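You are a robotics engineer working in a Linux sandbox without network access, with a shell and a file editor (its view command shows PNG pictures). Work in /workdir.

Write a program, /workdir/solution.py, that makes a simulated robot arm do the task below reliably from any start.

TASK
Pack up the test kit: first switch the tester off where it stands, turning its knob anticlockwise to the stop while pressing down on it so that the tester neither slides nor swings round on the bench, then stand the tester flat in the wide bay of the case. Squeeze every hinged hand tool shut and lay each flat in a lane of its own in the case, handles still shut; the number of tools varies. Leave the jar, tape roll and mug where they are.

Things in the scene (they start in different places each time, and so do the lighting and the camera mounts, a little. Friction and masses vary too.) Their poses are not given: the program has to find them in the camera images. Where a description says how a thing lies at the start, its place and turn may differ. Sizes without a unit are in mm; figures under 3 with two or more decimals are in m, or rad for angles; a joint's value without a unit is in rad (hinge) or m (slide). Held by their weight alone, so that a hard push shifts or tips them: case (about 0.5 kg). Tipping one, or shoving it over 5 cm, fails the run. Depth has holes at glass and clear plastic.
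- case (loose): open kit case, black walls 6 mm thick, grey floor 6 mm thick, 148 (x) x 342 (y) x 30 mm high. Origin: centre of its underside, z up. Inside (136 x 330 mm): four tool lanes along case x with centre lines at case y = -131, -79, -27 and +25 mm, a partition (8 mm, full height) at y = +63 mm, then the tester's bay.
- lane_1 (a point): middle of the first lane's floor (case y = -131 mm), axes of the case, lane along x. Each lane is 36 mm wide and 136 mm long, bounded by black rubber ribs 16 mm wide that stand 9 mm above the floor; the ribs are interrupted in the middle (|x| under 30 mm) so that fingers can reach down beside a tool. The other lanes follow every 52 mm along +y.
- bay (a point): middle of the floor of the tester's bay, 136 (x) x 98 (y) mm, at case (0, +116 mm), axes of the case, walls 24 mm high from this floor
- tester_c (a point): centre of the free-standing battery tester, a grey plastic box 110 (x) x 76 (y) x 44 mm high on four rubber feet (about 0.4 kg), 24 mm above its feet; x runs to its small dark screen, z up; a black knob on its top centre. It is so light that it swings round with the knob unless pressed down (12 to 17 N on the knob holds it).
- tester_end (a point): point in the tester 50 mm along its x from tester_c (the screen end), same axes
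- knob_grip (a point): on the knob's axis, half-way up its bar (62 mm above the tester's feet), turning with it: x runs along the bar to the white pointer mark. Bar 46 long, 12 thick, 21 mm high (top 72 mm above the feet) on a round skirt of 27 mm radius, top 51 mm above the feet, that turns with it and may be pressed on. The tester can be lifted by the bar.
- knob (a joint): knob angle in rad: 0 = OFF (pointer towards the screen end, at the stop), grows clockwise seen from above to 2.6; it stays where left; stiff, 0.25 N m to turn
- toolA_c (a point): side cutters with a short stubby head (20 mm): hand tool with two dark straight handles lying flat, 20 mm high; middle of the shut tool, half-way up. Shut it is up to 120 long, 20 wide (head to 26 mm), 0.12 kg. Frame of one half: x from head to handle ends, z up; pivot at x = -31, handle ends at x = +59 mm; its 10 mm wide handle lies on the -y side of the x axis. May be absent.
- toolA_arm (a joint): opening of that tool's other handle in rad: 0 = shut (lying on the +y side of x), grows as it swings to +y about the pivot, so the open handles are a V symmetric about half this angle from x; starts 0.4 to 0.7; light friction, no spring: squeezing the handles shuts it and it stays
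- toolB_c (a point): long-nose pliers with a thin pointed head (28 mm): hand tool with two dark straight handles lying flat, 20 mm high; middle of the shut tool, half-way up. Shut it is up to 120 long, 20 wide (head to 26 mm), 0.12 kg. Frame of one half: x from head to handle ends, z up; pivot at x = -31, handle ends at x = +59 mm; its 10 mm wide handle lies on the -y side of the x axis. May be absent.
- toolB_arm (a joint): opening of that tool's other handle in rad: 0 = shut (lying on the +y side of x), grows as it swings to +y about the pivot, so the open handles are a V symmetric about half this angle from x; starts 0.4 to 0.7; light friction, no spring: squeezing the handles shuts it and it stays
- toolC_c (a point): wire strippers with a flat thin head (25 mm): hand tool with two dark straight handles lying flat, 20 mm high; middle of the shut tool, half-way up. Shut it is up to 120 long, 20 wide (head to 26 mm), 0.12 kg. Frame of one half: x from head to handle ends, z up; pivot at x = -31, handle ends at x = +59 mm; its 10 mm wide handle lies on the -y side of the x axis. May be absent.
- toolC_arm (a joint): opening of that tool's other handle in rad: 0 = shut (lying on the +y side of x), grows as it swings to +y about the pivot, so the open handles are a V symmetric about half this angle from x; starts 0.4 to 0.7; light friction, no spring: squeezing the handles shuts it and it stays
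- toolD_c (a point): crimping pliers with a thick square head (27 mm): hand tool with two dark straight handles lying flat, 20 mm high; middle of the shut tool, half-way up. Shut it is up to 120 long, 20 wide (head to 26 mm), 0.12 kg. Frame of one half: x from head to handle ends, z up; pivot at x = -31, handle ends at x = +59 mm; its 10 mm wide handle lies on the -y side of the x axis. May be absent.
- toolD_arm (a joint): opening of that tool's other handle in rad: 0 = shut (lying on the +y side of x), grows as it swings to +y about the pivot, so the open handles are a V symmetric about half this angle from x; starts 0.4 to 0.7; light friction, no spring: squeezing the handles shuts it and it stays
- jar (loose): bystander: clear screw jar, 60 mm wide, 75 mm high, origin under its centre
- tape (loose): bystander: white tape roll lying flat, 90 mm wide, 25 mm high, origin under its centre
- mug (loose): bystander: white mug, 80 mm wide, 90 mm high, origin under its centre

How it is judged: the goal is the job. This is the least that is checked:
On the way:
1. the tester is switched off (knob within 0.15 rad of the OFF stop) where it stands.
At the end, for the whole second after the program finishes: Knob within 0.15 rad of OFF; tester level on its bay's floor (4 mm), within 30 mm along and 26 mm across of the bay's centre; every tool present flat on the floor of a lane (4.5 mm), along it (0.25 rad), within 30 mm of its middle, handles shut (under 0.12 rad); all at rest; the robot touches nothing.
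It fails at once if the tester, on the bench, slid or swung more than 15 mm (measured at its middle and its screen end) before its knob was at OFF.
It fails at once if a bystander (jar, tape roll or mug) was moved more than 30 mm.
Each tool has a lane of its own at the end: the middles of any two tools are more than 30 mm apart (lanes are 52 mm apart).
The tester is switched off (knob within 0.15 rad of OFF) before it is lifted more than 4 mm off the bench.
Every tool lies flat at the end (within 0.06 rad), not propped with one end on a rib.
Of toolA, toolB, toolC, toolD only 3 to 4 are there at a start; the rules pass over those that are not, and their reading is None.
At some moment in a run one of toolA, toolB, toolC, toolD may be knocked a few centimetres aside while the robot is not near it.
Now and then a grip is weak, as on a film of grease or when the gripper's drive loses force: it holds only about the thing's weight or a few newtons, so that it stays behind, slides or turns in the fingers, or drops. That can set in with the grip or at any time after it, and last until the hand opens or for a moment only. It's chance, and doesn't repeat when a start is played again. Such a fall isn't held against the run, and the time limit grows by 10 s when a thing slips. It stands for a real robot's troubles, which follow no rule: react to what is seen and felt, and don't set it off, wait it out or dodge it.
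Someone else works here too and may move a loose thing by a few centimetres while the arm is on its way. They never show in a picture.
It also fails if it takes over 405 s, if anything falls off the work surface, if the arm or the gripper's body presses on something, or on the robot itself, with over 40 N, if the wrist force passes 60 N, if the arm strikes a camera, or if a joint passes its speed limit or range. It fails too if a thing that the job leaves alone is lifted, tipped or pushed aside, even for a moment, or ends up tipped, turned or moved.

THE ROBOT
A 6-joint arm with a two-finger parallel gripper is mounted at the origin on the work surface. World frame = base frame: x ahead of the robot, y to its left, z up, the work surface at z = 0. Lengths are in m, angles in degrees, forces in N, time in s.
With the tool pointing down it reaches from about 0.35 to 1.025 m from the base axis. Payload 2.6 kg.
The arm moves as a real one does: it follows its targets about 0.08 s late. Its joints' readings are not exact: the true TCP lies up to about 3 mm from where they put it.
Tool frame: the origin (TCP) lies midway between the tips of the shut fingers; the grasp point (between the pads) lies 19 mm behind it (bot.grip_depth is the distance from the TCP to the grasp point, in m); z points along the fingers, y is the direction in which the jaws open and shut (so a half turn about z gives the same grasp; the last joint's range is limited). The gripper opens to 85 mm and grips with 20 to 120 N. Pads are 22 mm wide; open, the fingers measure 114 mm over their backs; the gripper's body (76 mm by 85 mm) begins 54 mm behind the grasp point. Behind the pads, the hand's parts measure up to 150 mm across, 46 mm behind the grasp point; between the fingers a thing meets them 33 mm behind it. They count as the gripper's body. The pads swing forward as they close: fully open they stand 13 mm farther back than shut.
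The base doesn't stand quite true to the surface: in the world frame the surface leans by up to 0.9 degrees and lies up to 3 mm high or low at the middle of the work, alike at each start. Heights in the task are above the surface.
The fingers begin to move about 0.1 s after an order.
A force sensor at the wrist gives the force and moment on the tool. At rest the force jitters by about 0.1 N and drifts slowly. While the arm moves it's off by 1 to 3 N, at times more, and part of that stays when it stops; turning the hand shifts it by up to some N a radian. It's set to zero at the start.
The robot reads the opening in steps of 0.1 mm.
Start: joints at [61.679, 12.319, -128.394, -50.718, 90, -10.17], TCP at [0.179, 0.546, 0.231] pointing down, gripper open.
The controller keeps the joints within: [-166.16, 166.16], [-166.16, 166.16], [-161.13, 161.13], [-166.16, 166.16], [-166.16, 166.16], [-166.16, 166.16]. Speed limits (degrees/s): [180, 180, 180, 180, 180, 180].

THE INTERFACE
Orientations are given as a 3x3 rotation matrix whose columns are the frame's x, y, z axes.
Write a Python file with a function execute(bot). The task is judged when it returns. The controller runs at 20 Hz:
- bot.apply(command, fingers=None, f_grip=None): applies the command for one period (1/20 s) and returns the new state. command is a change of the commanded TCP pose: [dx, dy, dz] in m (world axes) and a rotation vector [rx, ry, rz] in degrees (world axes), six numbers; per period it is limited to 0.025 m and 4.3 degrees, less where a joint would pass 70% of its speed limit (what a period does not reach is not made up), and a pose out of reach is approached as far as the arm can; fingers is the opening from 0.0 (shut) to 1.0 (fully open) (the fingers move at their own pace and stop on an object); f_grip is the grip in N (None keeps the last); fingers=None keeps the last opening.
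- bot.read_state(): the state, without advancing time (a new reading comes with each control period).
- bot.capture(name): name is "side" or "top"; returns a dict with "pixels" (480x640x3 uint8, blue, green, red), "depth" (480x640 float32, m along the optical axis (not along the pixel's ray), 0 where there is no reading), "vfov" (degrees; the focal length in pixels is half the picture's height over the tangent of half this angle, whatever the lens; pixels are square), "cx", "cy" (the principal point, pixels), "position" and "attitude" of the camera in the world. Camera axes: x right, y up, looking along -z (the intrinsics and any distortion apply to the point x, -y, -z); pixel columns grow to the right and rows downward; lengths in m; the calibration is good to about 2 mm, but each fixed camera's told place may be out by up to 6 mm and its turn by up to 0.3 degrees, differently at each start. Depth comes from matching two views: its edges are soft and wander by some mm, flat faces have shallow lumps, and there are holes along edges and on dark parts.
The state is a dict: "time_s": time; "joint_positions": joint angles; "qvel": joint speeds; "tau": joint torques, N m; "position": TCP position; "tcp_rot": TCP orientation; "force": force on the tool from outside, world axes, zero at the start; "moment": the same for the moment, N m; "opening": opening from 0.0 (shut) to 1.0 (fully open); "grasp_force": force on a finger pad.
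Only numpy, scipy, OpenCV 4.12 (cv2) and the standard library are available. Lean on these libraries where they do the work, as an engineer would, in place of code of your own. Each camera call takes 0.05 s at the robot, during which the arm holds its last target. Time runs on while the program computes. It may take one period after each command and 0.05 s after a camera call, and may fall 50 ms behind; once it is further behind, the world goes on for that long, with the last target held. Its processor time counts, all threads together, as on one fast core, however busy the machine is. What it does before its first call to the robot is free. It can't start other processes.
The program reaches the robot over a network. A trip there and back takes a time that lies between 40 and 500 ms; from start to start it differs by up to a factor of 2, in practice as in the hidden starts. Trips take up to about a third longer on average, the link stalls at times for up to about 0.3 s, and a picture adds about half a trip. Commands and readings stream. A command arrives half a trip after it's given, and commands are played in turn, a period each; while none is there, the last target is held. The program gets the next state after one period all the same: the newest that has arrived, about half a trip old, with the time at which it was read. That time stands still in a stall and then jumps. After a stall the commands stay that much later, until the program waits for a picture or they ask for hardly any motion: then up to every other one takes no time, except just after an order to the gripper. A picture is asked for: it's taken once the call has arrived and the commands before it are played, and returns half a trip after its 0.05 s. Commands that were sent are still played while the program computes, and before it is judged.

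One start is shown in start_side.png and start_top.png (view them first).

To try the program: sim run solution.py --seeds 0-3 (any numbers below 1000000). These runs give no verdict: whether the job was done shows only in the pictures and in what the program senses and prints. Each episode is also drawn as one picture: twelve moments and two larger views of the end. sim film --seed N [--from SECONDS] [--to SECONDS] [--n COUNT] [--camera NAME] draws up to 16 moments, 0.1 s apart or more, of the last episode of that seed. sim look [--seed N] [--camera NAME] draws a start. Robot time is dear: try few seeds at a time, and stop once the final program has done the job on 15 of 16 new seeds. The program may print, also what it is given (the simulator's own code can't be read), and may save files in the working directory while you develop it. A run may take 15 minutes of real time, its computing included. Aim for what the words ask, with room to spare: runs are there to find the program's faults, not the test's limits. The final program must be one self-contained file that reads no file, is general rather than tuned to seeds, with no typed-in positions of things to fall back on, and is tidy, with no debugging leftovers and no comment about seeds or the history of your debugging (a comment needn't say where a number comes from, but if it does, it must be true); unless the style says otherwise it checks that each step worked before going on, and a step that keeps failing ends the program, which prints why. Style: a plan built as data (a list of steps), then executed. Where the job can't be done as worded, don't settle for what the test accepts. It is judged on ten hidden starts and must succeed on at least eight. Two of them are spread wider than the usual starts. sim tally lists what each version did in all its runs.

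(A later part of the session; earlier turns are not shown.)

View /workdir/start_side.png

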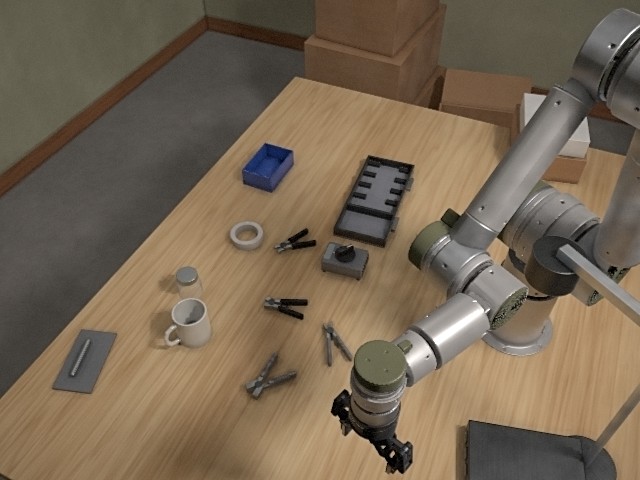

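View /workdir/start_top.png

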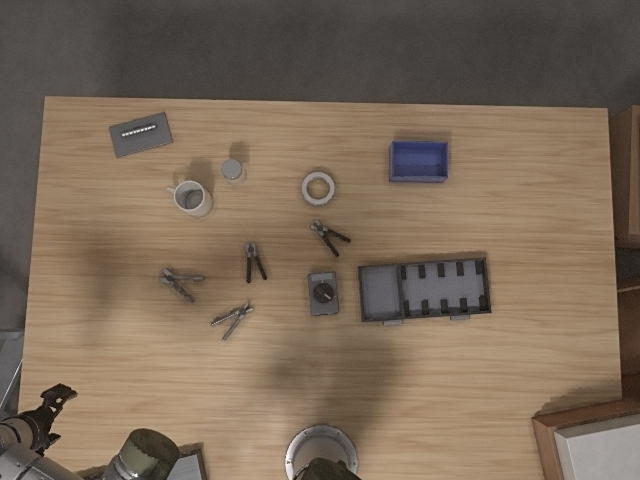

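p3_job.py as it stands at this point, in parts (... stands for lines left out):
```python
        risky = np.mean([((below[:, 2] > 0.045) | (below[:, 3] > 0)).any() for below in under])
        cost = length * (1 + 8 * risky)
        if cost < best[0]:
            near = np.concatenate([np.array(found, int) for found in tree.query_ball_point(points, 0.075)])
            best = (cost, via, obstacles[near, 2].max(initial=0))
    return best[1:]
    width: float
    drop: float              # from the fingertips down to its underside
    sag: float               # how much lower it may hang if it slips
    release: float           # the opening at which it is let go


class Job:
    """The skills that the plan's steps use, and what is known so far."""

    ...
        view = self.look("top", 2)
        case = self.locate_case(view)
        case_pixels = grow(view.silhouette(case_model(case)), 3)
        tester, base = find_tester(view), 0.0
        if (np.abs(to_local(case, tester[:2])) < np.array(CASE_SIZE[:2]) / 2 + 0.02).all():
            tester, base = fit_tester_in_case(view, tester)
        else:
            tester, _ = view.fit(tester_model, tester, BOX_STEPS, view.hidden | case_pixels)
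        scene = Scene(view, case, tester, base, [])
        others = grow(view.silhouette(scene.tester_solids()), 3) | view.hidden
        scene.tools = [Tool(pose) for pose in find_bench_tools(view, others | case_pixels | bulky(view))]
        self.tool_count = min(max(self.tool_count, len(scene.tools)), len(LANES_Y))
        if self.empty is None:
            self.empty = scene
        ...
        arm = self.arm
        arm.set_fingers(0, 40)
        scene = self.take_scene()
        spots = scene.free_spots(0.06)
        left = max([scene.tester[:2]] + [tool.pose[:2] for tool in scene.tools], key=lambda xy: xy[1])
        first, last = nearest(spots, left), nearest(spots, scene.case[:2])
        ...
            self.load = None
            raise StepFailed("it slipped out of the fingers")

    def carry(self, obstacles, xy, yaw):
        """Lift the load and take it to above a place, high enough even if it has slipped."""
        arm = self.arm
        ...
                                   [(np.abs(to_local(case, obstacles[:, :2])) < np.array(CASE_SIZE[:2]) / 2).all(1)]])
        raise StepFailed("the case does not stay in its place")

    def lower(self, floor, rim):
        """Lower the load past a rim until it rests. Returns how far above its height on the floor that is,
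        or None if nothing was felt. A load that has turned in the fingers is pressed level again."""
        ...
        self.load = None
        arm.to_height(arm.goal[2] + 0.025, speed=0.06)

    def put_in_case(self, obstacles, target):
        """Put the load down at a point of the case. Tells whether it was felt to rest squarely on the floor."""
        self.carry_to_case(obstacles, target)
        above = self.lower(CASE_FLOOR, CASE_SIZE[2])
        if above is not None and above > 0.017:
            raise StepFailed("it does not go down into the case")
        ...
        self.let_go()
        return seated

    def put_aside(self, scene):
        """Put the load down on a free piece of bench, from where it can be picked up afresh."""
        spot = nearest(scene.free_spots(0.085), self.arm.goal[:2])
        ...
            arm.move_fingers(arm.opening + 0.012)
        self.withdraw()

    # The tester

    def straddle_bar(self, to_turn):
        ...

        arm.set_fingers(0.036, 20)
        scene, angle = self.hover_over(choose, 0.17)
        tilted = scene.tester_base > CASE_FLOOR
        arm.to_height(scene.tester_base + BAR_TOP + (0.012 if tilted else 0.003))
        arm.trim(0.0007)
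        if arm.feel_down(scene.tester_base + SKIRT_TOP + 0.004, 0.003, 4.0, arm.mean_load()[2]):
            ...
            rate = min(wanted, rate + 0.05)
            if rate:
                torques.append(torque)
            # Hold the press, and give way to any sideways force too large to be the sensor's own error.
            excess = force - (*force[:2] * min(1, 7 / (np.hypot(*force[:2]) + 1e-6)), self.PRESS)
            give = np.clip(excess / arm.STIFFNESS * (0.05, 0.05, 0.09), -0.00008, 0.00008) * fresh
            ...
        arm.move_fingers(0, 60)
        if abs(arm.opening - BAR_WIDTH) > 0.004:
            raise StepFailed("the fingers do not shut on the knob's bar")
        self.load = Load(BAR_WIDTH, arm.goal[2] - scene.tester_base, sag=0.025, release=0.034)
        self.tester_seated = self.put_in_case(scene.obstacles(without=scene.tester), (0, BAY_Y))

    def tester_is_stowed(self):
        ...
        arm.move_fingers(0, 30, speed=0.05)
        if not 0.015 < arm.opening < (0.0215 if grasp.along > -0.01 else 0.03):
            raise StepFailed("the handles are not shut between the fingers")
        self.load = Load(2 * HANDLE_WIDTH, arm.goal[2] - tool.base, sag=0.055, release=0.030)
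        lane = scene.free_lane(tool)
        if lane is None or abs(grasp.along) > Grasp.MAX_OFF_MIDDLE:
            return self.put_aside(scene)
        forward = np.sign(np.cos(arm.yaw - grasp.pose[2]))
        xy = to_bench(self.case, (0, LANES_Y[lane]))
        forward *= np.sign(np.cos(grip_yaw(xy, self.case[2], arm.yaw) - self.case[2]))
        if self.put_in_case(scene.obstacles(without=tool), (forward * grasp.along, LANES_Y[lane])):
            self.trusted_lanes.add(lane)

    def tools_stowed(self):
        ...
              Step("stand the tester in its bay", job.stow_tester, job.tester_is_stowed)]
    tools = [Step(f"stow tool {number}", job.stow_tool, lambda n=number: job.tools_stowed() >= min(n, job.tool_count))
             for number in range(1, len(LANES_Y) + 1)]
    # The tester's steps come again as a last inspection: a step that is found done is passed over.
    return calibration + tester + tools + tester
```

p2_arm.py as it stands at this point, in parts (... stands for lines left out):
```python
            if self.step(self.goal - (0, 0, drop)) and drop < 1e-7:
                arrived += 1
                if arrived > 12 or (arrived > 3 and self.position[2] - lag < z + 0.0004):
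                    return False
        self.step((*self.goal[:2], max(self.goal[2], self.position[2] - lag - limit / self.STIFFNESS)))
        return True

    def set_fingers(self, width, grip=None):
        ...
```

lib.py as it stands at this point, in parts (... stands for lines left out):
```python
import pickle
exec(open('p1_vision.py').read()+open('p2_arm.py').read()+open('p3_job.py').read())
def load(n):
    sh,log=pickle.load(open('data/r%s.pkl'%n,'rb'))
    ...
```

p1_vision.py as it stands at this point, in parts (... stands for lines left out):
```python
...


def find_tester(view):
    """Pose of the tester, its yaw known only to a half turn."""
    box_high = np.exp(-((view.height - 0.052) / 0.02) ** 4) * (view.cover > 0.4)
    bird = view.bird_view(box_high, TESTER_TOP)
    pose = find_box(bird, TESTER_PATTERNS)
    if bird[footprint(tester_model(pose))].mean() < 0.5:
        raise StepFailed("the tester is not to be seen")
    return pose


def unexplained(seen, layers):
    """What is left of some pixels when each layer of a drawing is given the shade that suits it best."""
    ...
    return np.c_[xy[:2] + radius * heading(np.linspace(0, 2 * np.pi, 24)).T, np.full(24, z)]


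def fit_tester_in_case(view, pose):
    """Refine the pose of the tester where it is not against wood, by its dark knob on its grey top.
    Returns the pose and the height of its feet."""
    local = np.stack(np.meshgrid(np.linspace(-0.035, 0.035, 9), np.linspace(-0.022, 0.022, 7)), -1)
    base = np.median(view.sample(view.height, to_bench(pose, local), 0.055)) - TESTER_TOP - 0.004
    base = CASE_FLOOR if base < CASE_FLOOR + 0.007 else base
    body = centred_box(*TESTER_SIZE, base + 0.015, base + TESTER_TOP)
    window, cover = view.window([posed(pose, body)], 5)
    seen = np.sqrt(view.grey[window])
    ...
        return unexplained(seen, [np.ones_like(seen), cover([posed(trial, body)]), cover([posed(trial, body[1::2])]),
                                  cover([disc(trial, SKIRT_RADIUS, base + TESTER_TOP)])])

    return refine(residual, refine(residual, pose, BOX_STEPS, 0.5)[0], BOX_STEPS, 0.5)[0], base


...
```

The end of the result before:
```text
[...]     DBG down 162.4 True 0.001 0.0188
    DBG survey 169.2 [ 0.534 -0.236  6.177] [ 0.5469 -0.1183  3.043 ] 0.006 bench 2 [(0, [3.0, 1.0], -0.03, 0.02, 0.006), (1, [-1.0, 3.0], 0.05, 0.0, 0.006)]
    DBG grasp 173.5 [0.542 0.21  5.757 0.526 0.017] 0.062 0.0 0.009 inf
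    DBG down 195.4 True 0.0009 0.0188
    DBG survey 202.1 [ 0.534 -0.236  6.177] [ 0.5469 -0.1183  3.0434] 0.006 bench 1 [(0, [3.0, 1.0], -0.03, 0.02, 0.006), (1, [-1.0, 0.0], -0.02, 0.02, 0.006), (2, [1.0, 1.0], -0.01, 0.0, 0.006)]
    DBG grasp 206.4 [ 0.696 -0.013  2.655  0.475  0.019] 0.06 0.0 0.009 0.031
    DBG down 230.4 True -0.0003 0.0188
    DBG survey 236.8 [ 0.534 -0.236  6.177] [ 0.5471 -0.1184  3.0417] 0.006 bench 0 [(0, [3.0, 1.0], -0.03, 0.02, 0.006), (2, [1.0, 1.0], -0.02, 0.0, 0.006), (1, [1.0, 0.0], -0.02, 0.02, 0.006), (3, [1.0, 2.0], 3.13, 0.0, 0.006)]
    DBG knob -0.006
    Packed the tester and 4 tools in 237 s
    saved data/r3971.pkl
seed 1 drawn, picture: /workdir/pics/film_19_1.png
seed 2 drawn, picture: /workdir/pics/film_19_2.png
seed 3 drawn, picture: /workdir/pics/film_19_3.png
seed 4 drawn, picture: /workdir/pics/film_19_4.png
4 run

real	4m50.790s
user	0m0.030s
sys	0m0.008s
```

```bash
cd /workdir; cat > fin.py <<'E'
from lib import *
import sys
Z=[]
for name in sys.argv[1:]:
    sh,_=load(name); V=surveys(sh); v=V[-1]; case=find_case(v); case[2]=wrap(case[2],np.pi)
    loc=np.stack(np.meshgrid(np.arange(.10,-.10,-.0006),np.arange(.19,-.19,-.0006),indexing='ij'),-1); xy=to_bench(case,loc)
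    im=np.clip((np.dstack([v.sample(v.px[...,k],xy,.022) for k in range(3)])/255)**.7*330,0,255).astype(np.uint8); cv2.putText(im,name,(5,15),0,.5,(0,0,255)); Z.append(im)
while len(Z)%2: Z.append(Z[0]*0)
cv2.imwrite('a.png',np.vstack([np.hstack(Z[i:i+2]) for i in range(0,len(Z),2)]))
E
python3 fin.py 2969 7963 8361 3971
python3 - <<'E'
from lib import *
sh,log=load(2969)
for g,f,s in log[::6]:
    if 45<s['time_s']<69.5: print(round(s['time_s'],1),(g*1000).round(2),(s['position']*1000).round(2),s['force'].round(1),s['moment'][2].round(2),round(s['joint_positions'][5],1),round(s['opening']*85,1))
E
```

View /workdir/a.png

```text
45.0 [498.26   0.69  79.7 ] [501.14  -0.59 130.47] [-1.3  7.2 -0.2] -0.12 138.1 36.0
45.3 [498.26   0.69  75.  ] [ 4.9835e+02 -1.6000e-01  7.6220e+01] [-2.   7.2 -1. ] -0.12 138.1 36.0
45.6 [498.26   0.69  75.  ] [ 4.988e+02 -1.000e-02  7.408e+01] [-1.9  7.   0.8] -0.12 138.1 36.0
45.9 [498.26   0.69  75.  ] [ 4.9905e+02 -1.4000e-01  7.5250e+01] [-1.8  7.1  0.3] -0.12 138.1 36.0
46.2 [498.26   0.69  75.  ] [ 4.992e+02 -2.200e-01  7.566e+01] [-2.1  7.1  0.3] -0.12 138.1 36.0
46.5 [498.26   0.69  72.75] [ 4.9922e+02 -2.2000e-01  7.5690e+01] [-2.4  7.   0.4] -0.13 138.1 36.0
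46.8 [498.26   0.69  71.91] [ 4.9983e+02 -3.6000e-01  7.5030e+01] [-1.9  7.2  0.2] -0.13 138.1 36.0
47.1 [498.26   0.69  69.66] [ 4.9917e+02 -3.1000e-01  7.2700e+01] [-2.1  7.1  0.5] -0.12 138.1 36.0
47.4 [498.26   0.69  67.41] [4.9878e+02 3.0000e-02 6.9940e+01] [-2.   6.8  0.5] -0.12 138.1 36.0
47.7 [498.26   0.69  65.16] [4.9862e+02 1.7000e-01 6.7640e+01] [-1.9  7.1  0.6] -0.11 138.1 36.0
48.0 [498.26   0.69  62.91] [4.9843e+02 2.2000e-01 6.5340e+01] [-1.7  7.2  0.7] -0.13 138.2 36.0
48.3 [498.26   0.69  60.66] [4.9821e+02 2.6000e-01 6.3020e+01] [-1.6  7.   0.5] -0.12 138.2 36.0
48.6 [498.26   0.69  58.41] [4.9796e+02 3.1000e-01 6.0700e+01] [-2.1  7.2  0.3] -0.12 138.2 36.0
48.9 [498.26   0.69  56.16] [4.9866e+02 1.6000e-01 5.8710e+01] [-1.9  7.2  0.4] -0.12 138.2 36.0
49.2 [498.26   0.69  55.  ] [4.9878e+02 1.4000e-01 5.6510e+01] [-1.7  7.2  0.5] -0.12 138.2 36.0
49.5 [498.26   0.69  55.  ] [4.9875e+02 1.4000e-01 5.5450e+01] [-1.9  6.8  0.4] -0.12 138.2 36.0
49.8 [498.26   0.69  55.  ] [4.9874e+02 1.5000e-01 5.5440e+01] [-1.8  6.8  0.4] -0.12 138.2 36.0
50.1 [498.26   0.69  55.  ] [4.9875e+02 1.5000e-01 5.5440e+01] [-1.9  6.9  0.4] -0.13 138.2 36.0
50.4 [498.26   0.69  55.  ] [4.9878e+02 3.0000e-01 5.5450e+01] [-2.1  6.8  0.5] -0.11 138.2 19.2
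50.7 [498.26   0.69  55.  ] [4.9878e+02 3.0000e-01 5.5450e+01] [-2.1  6.8  0.8] -0.12 138.2 19.1
51.0 [498.26   0.69  54.55] [4.9878e+02 3.0000e-01 5.5450e+01] [-1.8  7.   0.5] -0.12 138.2 19.1
51.3 [498.26   0.69  53.89] [4.9924e+02 2.1000e-01 5.5880e+01] [-1.8  7.1  0.5] -0.13 138.2 19.1
51.6 [498.26   0.69  53.23] [4.9882e+02 3.1000e-01 5.4540e+01] [-2.   6.9  0.2] -0.12 138.1 19.1
51.9 [498.26   0.69  52.45] [4.9891e+02 2.8000e-01 5.3760e+01] [-1.9  7.2  0.3] -0.13 138.1 19.1
52.2 [498.26   0.69  51.55] [4.9879e+02 3.0000e-01 5.2940e+01] [-2.   6.8  0.5] -0.12 138.1 19.1
52.5 [498.26   0.69  50.65] [4.9862e+02 3.3000e-01 5.1980e+01] [-1.8  7.1  0.5] -0.11 138.1 19.1
52.8 [498.26   0.69  50.64] [4.9884e+02 2.7000e-01 5.1630e+01] [-8.   7.3  9.8] -0.18 138.1 19.1
53.1 [498.26   0.69  50.64] [4.9893e+02 2.6000e-01 5.1550e+01] [-11.6   7.3  15.3] -0.17 138.1 19.1
53.4 [498.26   0.69  50.64] [5.0012e+02 1.0000e-01 5.1890e+01] [-3.8  6.8  9.2] 0.08 138.1 11.1
53.7 [498.26   0.69  50.64] [5.0013e+02 1.1000e-01 5.1950e+01] [-4.1  6.6  9.5] 0.1 138.1 10.7
54.0 [498.26   0.69  50.64] [5.0013e+02 1.1000e-01 5.1950e+01] [-4.   6.3  9.5] 0.11 138.1 10.7
54.3 [498.26   0.69  50.38] [5.0013e+02 1.1000e-01 5.1950e+01] [-3.9  6.6  9.3] 0.12 138.1 10.7
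54.6 [498.26   0.69  50.12] [5.0013e+02 1.1000e-01 5.1950e+01] [-3.9  6.4  9.2] 0.11 138.1 10.7
54.9 [498.26   0.69  49.86] [5.0013e+02 1.1000e-01 5.1960e+01] [-4.1  6.5  9. ] 0.11 138.1 10.7
55.2 [498.26   0.69  49.63] [5.0018e+02 1.1000e-01 5.1920e+01] [-6.6  6.8 12.4] 0.11 138.1 10.7
55.5 [498.26   0.69  49.58] [5.0022e+02 1.1000e-01 5.1890e+01] [-8.1  7.4 15.6] 0.12 138.1 10.7
55.8 [498.26   0.69  49.61] [5.002e+02 1.300e-01 5.188e+01] [-8.6  7.6 16.3] -0.36 135.7 10.7
56.1 [498.24   0.69  49.68] [5.0015e+02 2.1000e-01 5.1870e+01] [-10.1   8.2  17.4] -0.36 130.6 10.7
56.4 [498.19   0.7   49.79] [5.0009e+02 2.9000e-01 5.1870e+01] [-11.5   8.4  18.5] -0.36 125.4 10.7
56.7 [498.1    0.71  49.95] [5.0003e+02 3.7000e-01 5.1860e+01] [-12.7   9.   19.4] -0.36 120.3 10.7
57.0 [497.97   0.74  50.18] [4.9996e+02 4.3000e-01 5.1840e+01] [-14.5   9.1  20.8] -0.36 115.1 10.7
57.3 [497.81   0.77  50.45] [4.9988e+02 4.9000e-01 5.1840e+01] [-16.   10.   21.9] -0.36 110.0 10.7
57.6 [497.6    0.82  50.78] [499.8    0.55  51.82] [-17.7  10.   23.6] -0.37 104.8 10.7
57.9 [497.36   0.86  51.18] [499.72   0.59  51.81] [-19.3  10.2  25.1] -0.36 99.7 10.7
58.2 [497.19   0.89  51.43] [5.0014e+02 4.9000e-01 5.1870e+01] [-13.   9.  18.] -0.37 94.5 10.7
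58.5 [497.07   0.92  51.59] [500.05   0.51  51.86] [-14.6   8.7  19.8] -0.36 89.3 10.7
58.8 [496.91   0.94  51.83] [499.96   0.52  51.84] [-16.    8.8  20.9] -0.35 84.2 10.7
59.1 [496.7    0.96  52.09] [499.85   0.53  51.87] [-16.8   8.2  19.2] -0.34 79.0 10.7
59.4 [496.62   0.97  52.02] [5.002e+02 3.800e-01 5.194e+01] [-10.2   6.6  10.9] -0.36 73.9 10.7
59.7 [496.57   0.97  51.85] [5.0017e+02 3.7000e-01 5.1940e+01] [-10.7   6.7  11.4] -0.35 72.5 10.7
60.0 [496.53   0.97  51.68] [5.0017e+02 3.7000e-01 5.1940e+01] [-10.7   6.8  11.4] -0.34 72.5 10.7
60.3 [496.48   0.97  51.5 ] [5.0017e+02 3.7000e-01 5.1940e+01] [-10.7   6.7  11.4] -0.35 72.5 10.7
60.6 [496.43   0.97  51.33] [5.0017e+02 3.7000e-01 5.1940e+01] [-10.7   6.7  11.2] -0.35 72.5 10.7
60.9 [496.39   0.97  51.16] [5.0017e+02 3.7000e-01 5.1930e+01] [-10.6   6.6  11.8] -0.35 72.5 10.7
61.2 [496.34   0.97  51.  ] [5.0017e+02 3.7000e-01 5.1940e+01] [-10.7   6.7  11.5] -0.36 72.5 10.7
61.5 [496.29   0.97  50.83] [5.0017e+02 3.7000e-01 5.1930e+01] [-10.8   6.7  11.5] -0.35 72.5 10.7
61.8 [496.24   0.97  50.67] [5.0017e+02 3.7000e-01 5.1940e+01] [-10.8   6.8  10.6] -0.35 72.5 10.7
62.1 [496.19   0.97  50.44] [5.0018e+02 3.7000e-01 5.1960e+01] [-11.1   6.7   9.5] -0.34 72.5 10.7
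62.4 [496.15   0.97  50.15] [5.0014e+02 3.7000e-01 5.1980e+01] [-9.3  6.4  7.2] -0.34 72.5 10.7
62.7 [496.14   0.97  49.74] [5.0018e+02 3.5000e-01 5.2020e+01] [-7.7  5.9  3.7] -0.29 72.5 10.7
63.0 [496.14   0.97  49.27] [4.9952e+02 4.4000e-01 5.2020e+01] [-0.1  4.4  6.8] -0.07 72.4 10.7
63.3 [496.14   0.97  48.98] [4.9963e+02 4.4000e-01 5.1940e+01] [-2.4  5.1 11.6] -0.1 72.4 10.7
63.6 [496.14   0.97  48.89] [4.9967e+02 4.4000e-01 5.1910e+01] [-4.9  5.5 15. ] -0.11 72.4 10.7
63.9 [496.14   0.97  48.92] [4.9965e+02 4.3000e-01 5.1890e+01] [-5.9  5.8 16.5] -0.36 70.7 10.7
64.2 [496.14   0.97  49.  ] [4.9956e+02 4.1000e-01 5.1880e+01] [-7.5  5.  17.8] -0.36 65.6 10.7
64.5 [496.14   0.97  49.12] [4.9944e+02 3.8000e-01 5.1880e+01] [-6.8  4.6 18. ] -0.34 60.5 10.7
64.8 [496.14   0.97  49.26] [4.9935e+02 3.4000e-01 5.1880e+01] [-7.6  4.5 19.3] -0.34 55.7 10.7
65.1 [496.14   0.96  49.44] [4.9928e+02 3.1000e-01 5.1870e+01] [-8.1  3.8 19.1] -0.33 52.1 10.7
65.4 [496.14   0.96  49.62] [4.9924e+02 2.9000e-01 5.1870e+01] [-8.3  3.4 19.6] -0.34 49.5 10.7
65.7 [496.13   0.96  49.82] [4.992e+02 2.600e-01 5.187e+01] [-8.3  3.4 19.9] -0.33 47.6 10.7
66.0 [496.11   0.95  50.03] [4.9917e+02 2.5000e-01 5.1860e+01] [-8.4  2.6 19.9] -0.33 46.2 10.7
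66.3 [496.09   0.94  50.24] [4.9915e+02 2.4000e-01 5.1860e+01] [-8.2  2.7 19.9] -0.33 45.1 10.7
66.6 [496.08   0.93  50.45] [4.9913e+02 2.2000e-01 5.1870e+01] [-8.2  2.7 19.8] -0.32 44.0 10.7
66.9 [496.07   0.92  50.66] [4.9911e+02 2.1000e-01 5.1860e+01] [-7.9  2.  19.7] -0.33 43.0 10.7
67.2 [496.05   0.91  50.87] [4.9909e+02 2.0000e-01 5.1860e+01] [-7.7  2.  19.8] -0.32 42.0 10.7
67.5 [496.04   0.9   51.08] [4.9906e+02 1.8000e-01 5.1870e+01] [-7.4  2.2 19.7] -0.33 40.9 10.7
67.8 [496.03   0.9   51.2 ] [4.9901e+02 1.7000e-01 5.1920e+01] [-5.9  1.7 14.7] -0.32 39.9 10.7
68.1 [496.03   0.9   51.61] [4.9897e+02 1.9000e-01 5.1920e+01] [-5.1  1.8 14.5] -0.51 38.9 10.7
68.4 [496.03   0.9   52.03] [4.9884e+02 2.3000e-01 5.2010e+01] [-1.1  1.   6.7] -0.08 39.2 10.7
68.7 [496.03   0.9   52.03] [497.65   1.37  51.46] [-3.2  4.6  4.9] -0.06 39.3 25.0
69.0 [496.03   0.9   52.03] [495.64   1.42  51.42] [-5.9  3.   0.5] -0.08 39.4 34.0
69.3 [496.03   0.9   68.87] [496.13   1.31  52.39] [-6.   2.7  0.6] -0.09 39.5 34.0
```

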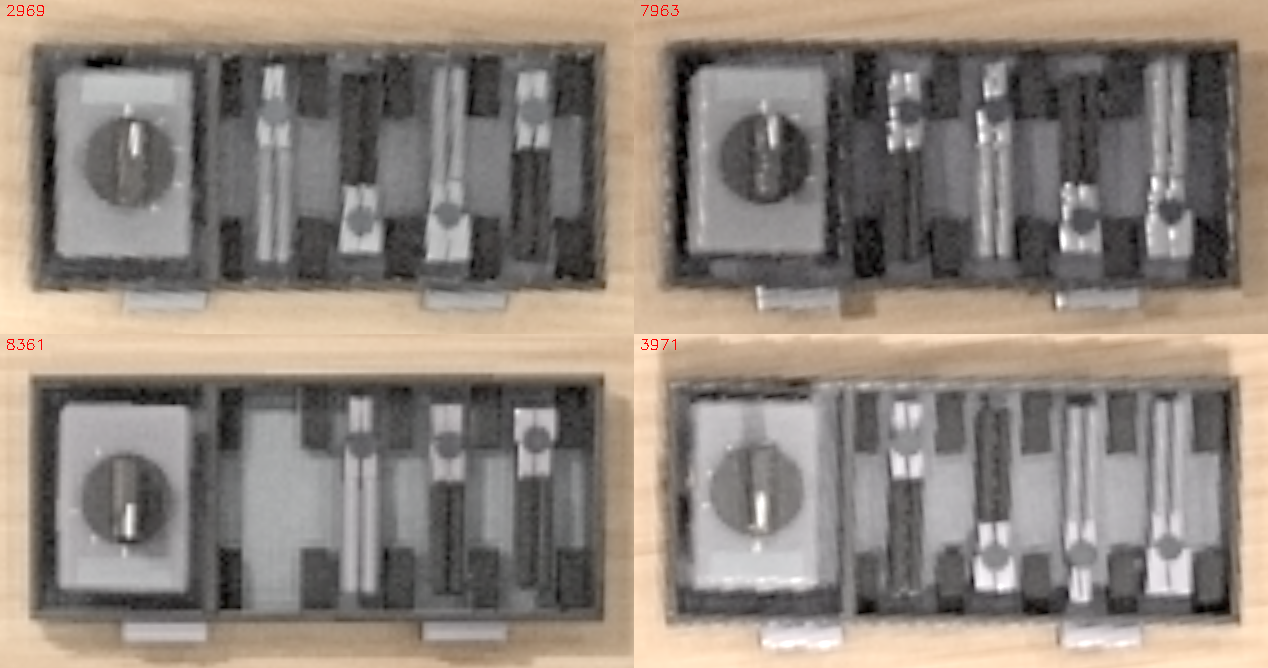

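```bash
cd /workdir; python3 - <<'E'
s=open('p3_job.py').read()
def rep(a,b):
    global s
    assert a in s,a
    s=s.replace(a,b)
a=s.index("            # Hold the press"); b=s.index("        return False\n\n    def knob_is_off")
s=s[:a]+'''            # The joints' play swallows small reversals, so the press is approached from below and left alone.
            error = np.clip(force[2], self.PRESS - 1, self.PRESS + 4) - force[2]
            deeper = np.clip(error / arm.STIFFNESS * 0.08, -0.00008, 0.000022) * fresh
            fresh = arm.step(arm.goal - (0, 0, deeper), pointing_down(arm.yaw + rate * PERIOD))
'''+s[b:]
rep("free_spots(0.06)","free_spots(0.07)")
rep("query_ball_point(points, 0.075)","query_ball_point(points, 0.09)")
rep('''    release: float           # the opening at which it is let go
''','''    release: float           # the opening at which it is let go
    scene: Scene             # as it was before the thing was picked up
    obstacles: np.ndarray
''')
a=s.index("    def carry(self"); b=s.index("    def lower(self")
s=s[:a]+'''    def carry(self, xy, yaw, direct=False):
        """Lift the load and take it to above a place, high enough even if it has slipped."""
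        arm, load = self.arm, self.load
        via, top = ((), TALLEST) if direct else plan_route(load.obstacles, self.case, arm.goal[:2], xy)
        z = max(top, CASE_SIZE[2]) + load.drop + load.sag + 0.005
        if arm.goal[2] < z:
            arm.to_height(z, speed=0.08)
        self.check_held()
        arm.travel(xy, z, yaw, 0.19, via)
        self.check_held()

    def carry_to_case(self, target, yaw):
        """Carry the load to a point and a yaw in the case's frame, following the case if it was moved meanwhile."""
        confirmed = False
        for attempt in range(3):
            case = self.case
            self.carry(to_bench(case, target), case[2] + yaw, direct=attempt > 0)
            if confirmed or not self.has_moved(case_model, case, BOX_STEPS):
                return
            self.withdraw(0.2)
            confirmed = np.linalg.norm((self.locate_case(self.look("top")) - case) * (1, 1, 0.15)) < 0.004
        raise StepFailed("the case does not stay in its place")

'''+s[b:]
a=s.index("    def put_in_case(self"); b=s.index("        above = self.lower(CASE_FLOOR")
s=s[:a]+'''    def put_in_case(self, y, off_middle=0.0):
        """Put the load down across the case at a given y; it is held so far from its middle along the hand's x.
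        Tells whether it was felt to rest squarely on the floor."""
        yaw = grip_yaw(to_bench(self.case, (0, y)), self.case[2], self.arm.yaw) - self.case[2]
        self.carry_to_case((off_middle * np.cos(yaw), y), yaw)
'''+s[b:]
a=s.index("    def put_aside(self"); b=s.index("    # The tester")
s=s[:a]+'''    def put_aside(self):
        """Put the load down on a free piece of bench, from where it can be picked up afresh."""
        spot = nearest(self.load.scene.free_spots(0.085), self.arm.goal[:2])
        self.carry(spot, grip_yaw(spot, self.arm.yaw, self.arm.yaw))
        self.lower(0.0, 0.005)
        self.let_go()

    def recover(self):
        """After a failed attempt, get the hand empty and clear of everything."""
        arm = self.arm
        self.scene = None
        try:
            if self.load is not None:
                self.put_aside()
        except StepFailed:
            if self.load is not None:
                raise
        if arm.goal[2] < TALLEST and arm.fingers == 0 and arm.opening > 0.004:
            arm.move_fingers(arm.opening + 0.012)
        self.withdraw()

'''+s[b:]
rep('''sag=0.025, release=0.034)
        self.tester_seated = self.put_in_case(scene.obstacles(without=scene.tester), (0, BAY_Y))''','''0.025, 0.034, scene, scene.obstacles(scene.tester))
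        self.tester_seated = self.put_in_case(BAY_Y)''')
rep("sag=0.055, release=0.030)","0.055, 0.030, scene, scene.obstacles(tool))")
a=s.index("            return self.put_aside(scene)"); b=s.index("            self.trusted_lanes.add")
s=s[:a]+'''            self.put_aside()
        elif self.put_in_case(LANES_Y[lane], grasp.along * np.cos(arm.yaw - grasp.pose[2])):
'''+s[b:]
rep('''        tester, base = find_tester(view), 0.0
        if (np.abs(to_local(case, tester[:2])) < np.array(CASE_SIZE[:2]) / 2 + 0.02).all():
            tester, base = fit_tester_in_case(view, tester)
        else:
''','''        tester, base = find_tester(view)
        outside = (np.abs(to_local(case, tester[:2])) - np.array(CASE_SIZE[:2]) / 2).max()
        print("DBG base", round(base, 4))
        if outside < 0.02 or (outside < 0.065 and base > 0.009):
            base = CASE_FLOOR if base < CASE_FLOOR + 0.007 else base
            tester = fit_tester_in_case(view, tester, base)
        else:
            base = 0.0
''')
rep('''        tilted = scene.tester_base > CASE_FLOOR
        arm.to_height(scene.tester_base + BAR_TOP + (0.012 if tilted else 0.003))''','''        arm.to_height(scene.tester_base + BAR_TOP + (0.016 if scene.tester_base else 0.003))''')
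open('p3_job.py','w').write(s)
s=open('p1_vision.py').read()
rep('''    """Pose of the tester, its yaw known only to a half turn."""
    box_high = np.exp(-((view.height - 0.052) / 0.02) ** 4)''','''    """Rough pose of the tester, its yaw known only to a half turn, and the rough height of its feet."""
    box_high = np.exp(-((view.height - 0.058) / 0.024) ** 4)''')
rep('''        raise StepFailed("the tester is not to be seen")
    return pose
''','''        raise StepFailed("the tester is not to be seen")
    local = np.stack(np.meshgrid(np.linspace(-0.035, 0.035, 9), np.linspace(-0.022, 0.022, 7)), -1)
    return pose, np.median(view.sample(view.height, to_bench(pose, local), 0.055)) - SKIRT_TOP
''')
a=s.index("def fit_tester_in_case"); b=s.index("    body = centred_box(*TESTER_SIZE, base + 0.015")
s=s[:a]+'''def fit_tester_in_case(view, pose, base):
    """Refine the pose of the tester where it is not against wood, by its dark knob on its grey top."""
'''+s[b:]
rep("BOX_STEPS, 0.5)[0], base","BOX_STEPS, 0.5)[0]")
open('p1_vision.py','w').write(s)
E
cat > hook.py <<'E'

class Hook:
    """faults: {load number: (kind, trigger distance or height, periods, extra opening mm)}"""
    def __init__(s, faults): s.faults = faults; s.n = -1; s.last = None; s.left = 0; s.done = set()
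    def __call__(s, job, f, g):
        a = job.arm
        if job.load is not None and job.load is not s.last: s.last = job.load; s.n += 1
        if s.left > 0: s.left -= 1; return s.f, g
        if 'knob' in s.faults and 'knob' not in s.done and job.load is None and f == 0 and g == 60 and a.opening < .012:
            s.y0 = getattr(s, 'y0', a.yaw)
            if a.yaw - s.y0 > .5: s.done.add('knob'); s.left = 20; s.f = .22; print('FAULT knob', a.time)
        if job.load is not None and s.n in s.faults and s.n not in s.done:
            kind, v, n, mm = s.faults[s.n]
            l = to_local(job.case, a.goal[:2]); tester = job.load.width < .015
            d = np.hypot(l[0], l[1] - BAY_Y) if tester else (abs(l[0]) if l[1] < .05 else 1)
            if (kind == 'z' and a.goal[2] - job.load.drop > v) or (kind == 'd' and d < v and a.goal[2] > .05):
                s.done.add(s.n); s.left = n; s.f = (job.load.width + mm / 1000) / .085; print('FAULT', s.n, s.faults[s.n], round(a.time, 1))
        return f, g
E
mk(){ cat p1_vision.py p2_arm.py p3_job.py rec.py hook.py > $1.py; echo "HOOK = Hook($2)" >> $1.py; }
mk fA "{0:('d',.06,8,12),2:('d',.06,8,12)}"
mk fB "{1:('d',.002,8,12),3:('d',.03,8,12),5:('z',.03,8,12)}"
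mk fC "{'knob':1,1:('d',.09,8,12),3:('z',.05,2,0.5)}"
mk fD "{0:('z',.03,8,12),2:('d',.045,3,0.5),4:('d',.015,8,12)}"
i=5; for f in fA fB fC fD; do sim run $f.py --seeds $i > $f.log 2>&1 & i=$((i+1)); done; wait; cat f?.log | grep -v "DBG cam\|DBG base"; grep -h "DBG base" f?.log | awk '{printf $3" "}'
```

```text
seed 5: ran (99.1 s, 6.12 s of it while the program computed)
  peaks (forces smoothed over 0.04 s; joint_speed as a share of its limit): {'wrist_N': 25.02, 'joint_speed': 0.55}; upsets: ['toolD knocked at 56.1 s']
  printed:
    DBG survey 0.7 [ 0.53  -0.304  6.226] [0.4721 0.0064 0.5325] 0.0 bench 4 []
    DBG survey 32.3 [ 0.532 -0.307  6.227] [0.4734 0.0045 0.5345] 0.0 bench 4 []
    DBG knob 0.842
    DBG skirt [0.4742 0.0052 0.051 ] [-4.5  0.6  8.8] 0.84
    DBG stop 52.9 -0.066 0.344 F [15.2 15.5 16.7 17.3 17.7] 11.3 0.18
    DBG survey 58.0 [ 0.532 -0.307  6.227] [0.4738 0.0042 0.5488] 0.0 bench 4 []
    DBG knob -0.092
    FAULT 0 ('d', 0.06, 8, 12) 69.2
    71 s, stand the tester in its bay: it slipped out of the fingers
    DBG survey 75.6 [ 0.532 -0.307  6.226] [ 0.5489 -0.2558 -0.0144] 0.031 bench 4 []
    76 s, stand the tester in its bay: the knob's pointer is not to be seen
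    DBG survey 77.2 [ 0.532 -0.307  6.227] [ 0.5508 -0.2152 -0.0126] 0.03 bench 4 []
    77 s, stand the tester in its bay: the knob's pointer is not to be seen
    DBG survey 78.9 [ 0.532 -0.308  6.226] [ 0.5494 -0.2489  0.0771] 0.03 bench 4 []
    92 s, stand the tester in its bay: the fingers do not shut on the knob's bar
    97 s, stand the tester in its bay: the tester is not to be seen
    Stopped: could not stand the tester in its bay: the tester is not to be seen
    saved data/r1317.pkl
seed 5 drawn, picture: /workdir/pics/film_21_5.png
1 run
seed 6: ran (221.38 s, 8.63 s of it while the program computed)
  peaks (forces smoothed over 0.04 s; joint_speed as a share of its limit): {'wrist_N': 23.34, 'joint_speed': 0.55}; upsets: ['toolA knocked at 19.8 s']
  printed:
    DBG survey 0.8 [ 0.606 -0.201 -0.024] [0.5092 0.3401 0.897 ] 0.0 bench 4 []
    DBG survey 35.8 [ 0.608 -0.203 -0.031] [0.5138 0.3403 0.8893] 0.0 bench 4 []
    DBG knob 2.227
    DBG skirt [0.5139 0.3395 0.0509] [-5.4 -4.1  9.9] 2.23
    DBG stop 67.8 -0.041 0.612 F [11.7 12.7 14.8 15.2 15.7] 8.6 0.34
    DBG survey 72.0 [ 0.608 -0.203 -0.031] [0.5146 0.3403 0.8978] 0.0 bench 4 []
    DBG knob 0.026
    DBG down 96.2 True -0.0004 0.0105
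    DBG survey 102.6 [ 0.608 -0.203 -0.033] [ 0.6125 -0.0863 -0.0094] 0.006 bench 4 []
    DBG grasp 105.4 [0.463 0.514 4.313 0.538 0.018] 0.063 0.0 0.009 inf
    FAULT 1 ('d', 0.002, 8, 12) 120.3
    122 s, stow tool 1: it slipped out of the fingers
    DBG survey 127.8 [ 0.608 -0.203 -0.033] [ 0.6133 -0.0863  0.0049] 0.006 bench 3 [(0, [6.0, 4.0], -3.12, 0.01, 0.006)]
    DBG grasp 132.9 [ 0.456 -0.052  1.641  0.505  0.016] 0.062 0.0 0.009 inf
    DBG down 154.5 True 0.0008 0.0188
    DBG survey 161.4 [ 0.608 -0.203 -0.033] [ 0.6134 -0.0863  0.0041] 0.006 bench 2 [(1, [-1.0, -0.0], -3.13, 0.0, 0.006), (0, [6.0, 4.0], -3.12, 0.01, 0.006)]
    DBG grasp 165.4 [0.59  0.07  0.222 0.502 0.025] 0.059 0.0 0.009 inf
    FAULT 3 ('d', 0.03, 8, 12) 176.8
    179 s, stow tool 3: it slipped out of the fingers
    DBG survey 184.0 [ 0.608 -0.203 -0.033] [ 0.6113 -0.0864 -0.0159] 0.006 bench 1 [(1, [-1.0, -0.0], 3.13, 0.0, 0.006), (0, [6.0, 4.0], -3.12, 0.02, 0.006), (2, [5.0, -1.0], -0.06, 0.03, 0.006)]
    DBG grasp 187.7 [0.649 0.284 4.503 0.464 0.019] 0.059 0.0 0.009 0.044
    DBG down 211.9 True 0.0001 0.0188
    DBG survey 218.3 [ 0.608 -0.203 -0.033] [ 0.6132 -0.0865  0.0048] 0.006 bench 0 [(1, [-1.0, -0.0], -3.13, 0.0, 0.006), (3, [2.0, -1.0], 3.14, 0.0, 0.006), (2, [4.0, -1.0], -0.06, 0.02, 0.006), (0, [5.0, 4.0], -3.12, 0.01, 0.006)]
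    DBG knob 0.017
    Packed the tester and 4 tools in 218 s
    saved data/r3266.pkl
seed 6 drawn, picture: /workdir/pics/film_20_6.png
1 run
seed 7: ran (292.34 s, 12.36 s of it while the program computed)
  peaks (forces smoothed over 0.04 s; joint_speed as a share of its limit): {'wrist_N': 20.57, 'joint_speed': 0.46}; upsets: ['toolB knocked at 30.2 s']
  printed:
    DBG survey 0.6 [ 0.52  -0.253  6.219] [0.5382 0.274  2.0313] 0.0 bench 4 []
    DBG survey 33.0 [ 0.521 -0.253  6.215] [0.5416 0.2754 2.0326] 0.0 bench 4 []
    DBG knob 1.635
    DBG side 36.9 0.0058 0.93 [ 0.0016 -0.003   0.0752]
    DBG skirt [0.5421 0.2748 0.0509] [-5.3 -2.1  8.6] 1.64
    FAULT knob 51.125
    52 s, switch the tester off: the fingers lost their hold on the knob
    DBG survey 55.5 [ 0.521 -0.253  6.214] [0.5424 0.2761 2.0437] 0.0 bench 4 []
    DBG knob 1.096
    DBG skirt [0.5431 0.2755 0.0509] [-5.3 -2.2  8.7] 1.1
    DBG stop 79.8 -0.059 0.373 F [12.  12.9 14.1 15.1 15.6] 10.2 0.24
    DBG survey 84.0 [ 0.521 -0.253  6.214] [0.5426 0.2763 2.047 ] 0.0 bench 4 []
    DBG knob -0.084
    DBG side 99.5 0.0064 0.94 [-0.0041 -0.004  -0.0198]
    DBG down 108.5 True -0.0005 0.0105
    DBG survey 114.5 [ 0.521 -0.253  6.213] [ 0.5307 -0.1335  3.0573] 0.006 bench 4 []
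    DBG grasp 117.4 [0.368 0.397 0.036 0.525 0.019] 0.062 0.0 0.009 inf
    FAULT 1 ('d', 0.09, 8, 12) 129.9
    131 s, stow tool 1: it slipped out of the fingers
    DBG survey 135.9 [ 0.521 -0.253  6.212] [ 0.5307 -0.1336 -0.0839] 0.006 bench 3 [(None, [-26.0, -140.0], 0.07, 0.0, 0.014)]
    DBG grasp 141.7 [ 0.455 -0.391 -0.006  0.     0.03 ] 0.028 0.01 -0.0003 inf
    DBG early 0.0074
    DBG down 171.1 False 0.0005 0.0188
    DBG survey 178.1 [ 0.521 -0.253  6.213] [ 0.5307 -0.1336 -0.0809] 0.006 bench 3 [(0, [4.0, 1.0], -0.03, 0.0, 0.006)]
    DBG grasp 180.9 [0.557 0.437 4.48  0.534 0.024] 0.061 0.0 0.009 0.051
    FAULT 3 ('z', 0.05, 2, 0.5) 189.5
    191 s, stow tool 2: it slipped out of the fingers
    DBG survey 192.9 [ 0.521 -0.253  6.212] [ 0.5307 -0.1337 -0.0788] 0.006 bench 3 [(0, [4.0, 2.0], -0.03, 0.0, 0.006)]
    DBG side 195.8 0.0047 0.91 [-0.0017 -0.0042 -0.0397  0.      0.    ]
    DBG grasp 195.8 [0.51  0.385 1.393 0.    0.024] 0.038 0.0 0.009 inf
    DBG down 218.9 True 0.0001 0.0192
    DBG survey 225.6 [ 0.521 -0.253  6.213] [ 0.5307 -0.1336 -0.0849] 0.006 bench 2 [(1, [2.0, -1.0], -0.05, 0.0, 0.006), (0, [5.0, 2.0], -0.03, 0.0, 0.006)]
    DBG grasp 229.3 [0.537 0.096 0.661 0.641 0.02 ] 0.067 0.0 0.009 inf
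    DBG down 250.6 True 0.0008 0.0188
    DBG survey 257.1 [ 0.521 -0.253  6.213] [ 0.5308 -0.1337 -0.0789] 0.006 bench 1 [(1, [3.0, -0.0], -0.05, 0.0, 0.006), (0, [5.0, 2.0], -0.03, 0.0, 0.006), (2, [1.0, 1.0], -0.0, 0.01, 0.006)]
    DBG grasp 261.1 [0.672 0.022 1.227 0.553 0.02 ] 0.063 0.0 0.009 0.031
    DBG down 282.3 True 0.0009 0.0188
    DBG survey 288.6 [ 0.521 -0.253  6.212] [ 0.5307 -0.1337 -0.0799] 0.006 bench 0 [(1, [3.0, -1.0], -0.05, 0.0, 0.006), (3, [3.0, 1.0], -0.03, 0.0, 0.006), (0, [5.0, 2.0], -0.03, 0.0, 0.006), (2, [1.0, 1.0], -0.0, 0.01, 0.006)]
    DBG knob -0.024
    Packed the tester and 4 tools in 289 s
    saved data/r8817.pkl
seed 7 drawn, picture: /workdir/pics/film_23_7.png
1 run
seed 8: ran (319.72 s, 12.57 s of it while the program computed)
  peaks (forces smoothed over 0.04 s; joint_speed as a share of its limit): {'wrist_N': 42.47, 'joint_speed': 0.58}; upsets: ['tester was moved 16 mm at 3.7 s', 'toolD knocked at 30.4 s']
  printed:
    DBG survey 0.9 [ 0.488 -0.222  0.065] [0.4236 0.2354 0.3388] 0.0 bench 4 []
    DBG survey 46.5 [ 0.488 -0.221  0.065] [0.4324 0.2497 0.3309] 0.0 bench 4 []
    DBG knob 1.195
    DBG skirt [0.4322 0.2491 0.0509] [-5.7 -2.1 10.6] 1.19
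    DBG stop 77.0 -0.129 0.396 F [ 9.5 14.4 18.  28.6 33.1] 26.9 0.26
    DBG survey 81.4 [ 0.488 -0.221  0.065] [0.4341 0.2527 0.446 ] 0.0 bench 4 []
    DBG knob -0.018
    FAULT 0 ('z', 0.03, 8, 12) 91.6
    94 s, stand the tester in its bay: it slipped out of the fingers
    DBG survey 98.2 [ 0.488 -0.221  0.065] [0.4247 0.239  0.5407] 0.0 bench 4 []
    DBG down 120.8 True -0.0 0.0105
    DBG survey 127.0 [ 0.488 -0.221  0.064] [ 0.4794 -0.1035  0.064 ] 0.006 bench 4 []
    DBG grasp 130.4 [0.429 0.073 1.148 0.491 0.018] 0.061 0.0 0.009 inf
    FAULT 2 ('d', 0.045, 3, 0.5) 141.8
    144 s, stow tool 1: it slipped out of the fingers
    DBG survey 149.6 [ 0.488 -0.221  0.064] [ 0.4793 -0.1035  0.0592] 0.006 bench 3 [(None, [10.0, -132.0], 0.11, 0.07, 0.006)]
    DBG grasp 155.3 [ 0.473 -0.359  6.458  0.069  0.02 ] 0.035 0.0 0.0015 0.081
    DBG down 177.1 True 0.0 0.0188
    DBG survey 184.4 [ 0.488 -0.221  0.064] [ 0.4792 -0.1035  0.0587] 0.006 bench 3 [(0, [2.0, 2.0], -0.02, 0.0, 0.006)]
    DBG grasp 188.1 [0.532 0.082 4.208 0.552 0.021] 0.063 0.0 0.009 inf
    FAULT 4 ('d', 0.015, 8, 12) 199.5
    202 s, stow tool 2: it slipped out of the fingers
    DBG survey 207.2 [ 0.488 -0.221  0.064] [ 0.4794 -0.1035  0.0646] 0.006 bench 2 [(0, [2.0, 2.0], -0.04, 0.0, 0.006), (None, [-8.0, -73.0], -3.1, 0.01, 0.006)]
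    DBG grasp 212.8 [ 0.518 -0.291  3.247  0.008  0.024] 0.038 0.0 0.009 0.068
    DBG down 236.7 True -0.0005 0.0188
    DBG survey 243.7 [ 0.488 -0.221  0.064] [ 0.4793 -0.1035  0.0643] 0.006 bench 2 [(0, [2.0, 2.0], -0.04, 0.01, 0.006), (1, [1.0, 0.0], -3.13, 0.01, 0.006)]
    DBG grasp 246.7 [0.542 0.38  5.091 0.498 0.019] 0.061 0.0 0.009 0.042
    DBG down 273.3 True -0.0003 0.0188
    DBG survey 280.1 [ 0.488 -0.221  0.064] [ 0.4793 -0.1035  0.0607] 0.006 bench 1 [(0, [2.0, 2.0], -0.04, 0.01, 0.006), (2, [1.0, 3.0], 3.1, 0.01, 0.006), (1, [5.0, 5.0], 0.08, 0.0, 0.006)]
    DBG grasp 284.3 [0.65  0.199 3.892 0.556 0.026] 0.061 0.0 0.009 0.09
    DBG down 309.7 True -0.0004 0.0188
    DBG survey 316.2 [ 0.488 -0.221  0.064] [ 0.4789 -0.1029  0.0284] 0.006 bench 0 [(3, [-1.0, 1.0], -3.13, 0.02, 0.006), (2, [1.0, 2.0], 3.13, 0.0, 0.006), (0, [2.0, 2.0], -0.04, 0.01, 0.006), (1, [7.0, 7.0], 0.02, 0.0, 0.006)]
    DBG knob -0.121
    Packed the tester and 4 tools in 316 s
    saved data/r1928.pkl
seed 8 drawn, picture: /workdir/pics/film_22_8.png
1 run
-0.0012 -0.0025 -0.0013 0.0309 0.0296 0.03 -0.0018 -0.002 -0.0022 0.0063 0.0068 0.0061 0.0065 0.0066 -0.0005 -0.0016 -0.001 -0.001 0.0058 0.0042 0.0051 0.0045 0.004 0.0047 0.0053 -0.0009 -0.0005 -0.0022 -0.0002 0.0064 0.0059 0.0049 0.0066 0.0056 0.0065 0.006
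```

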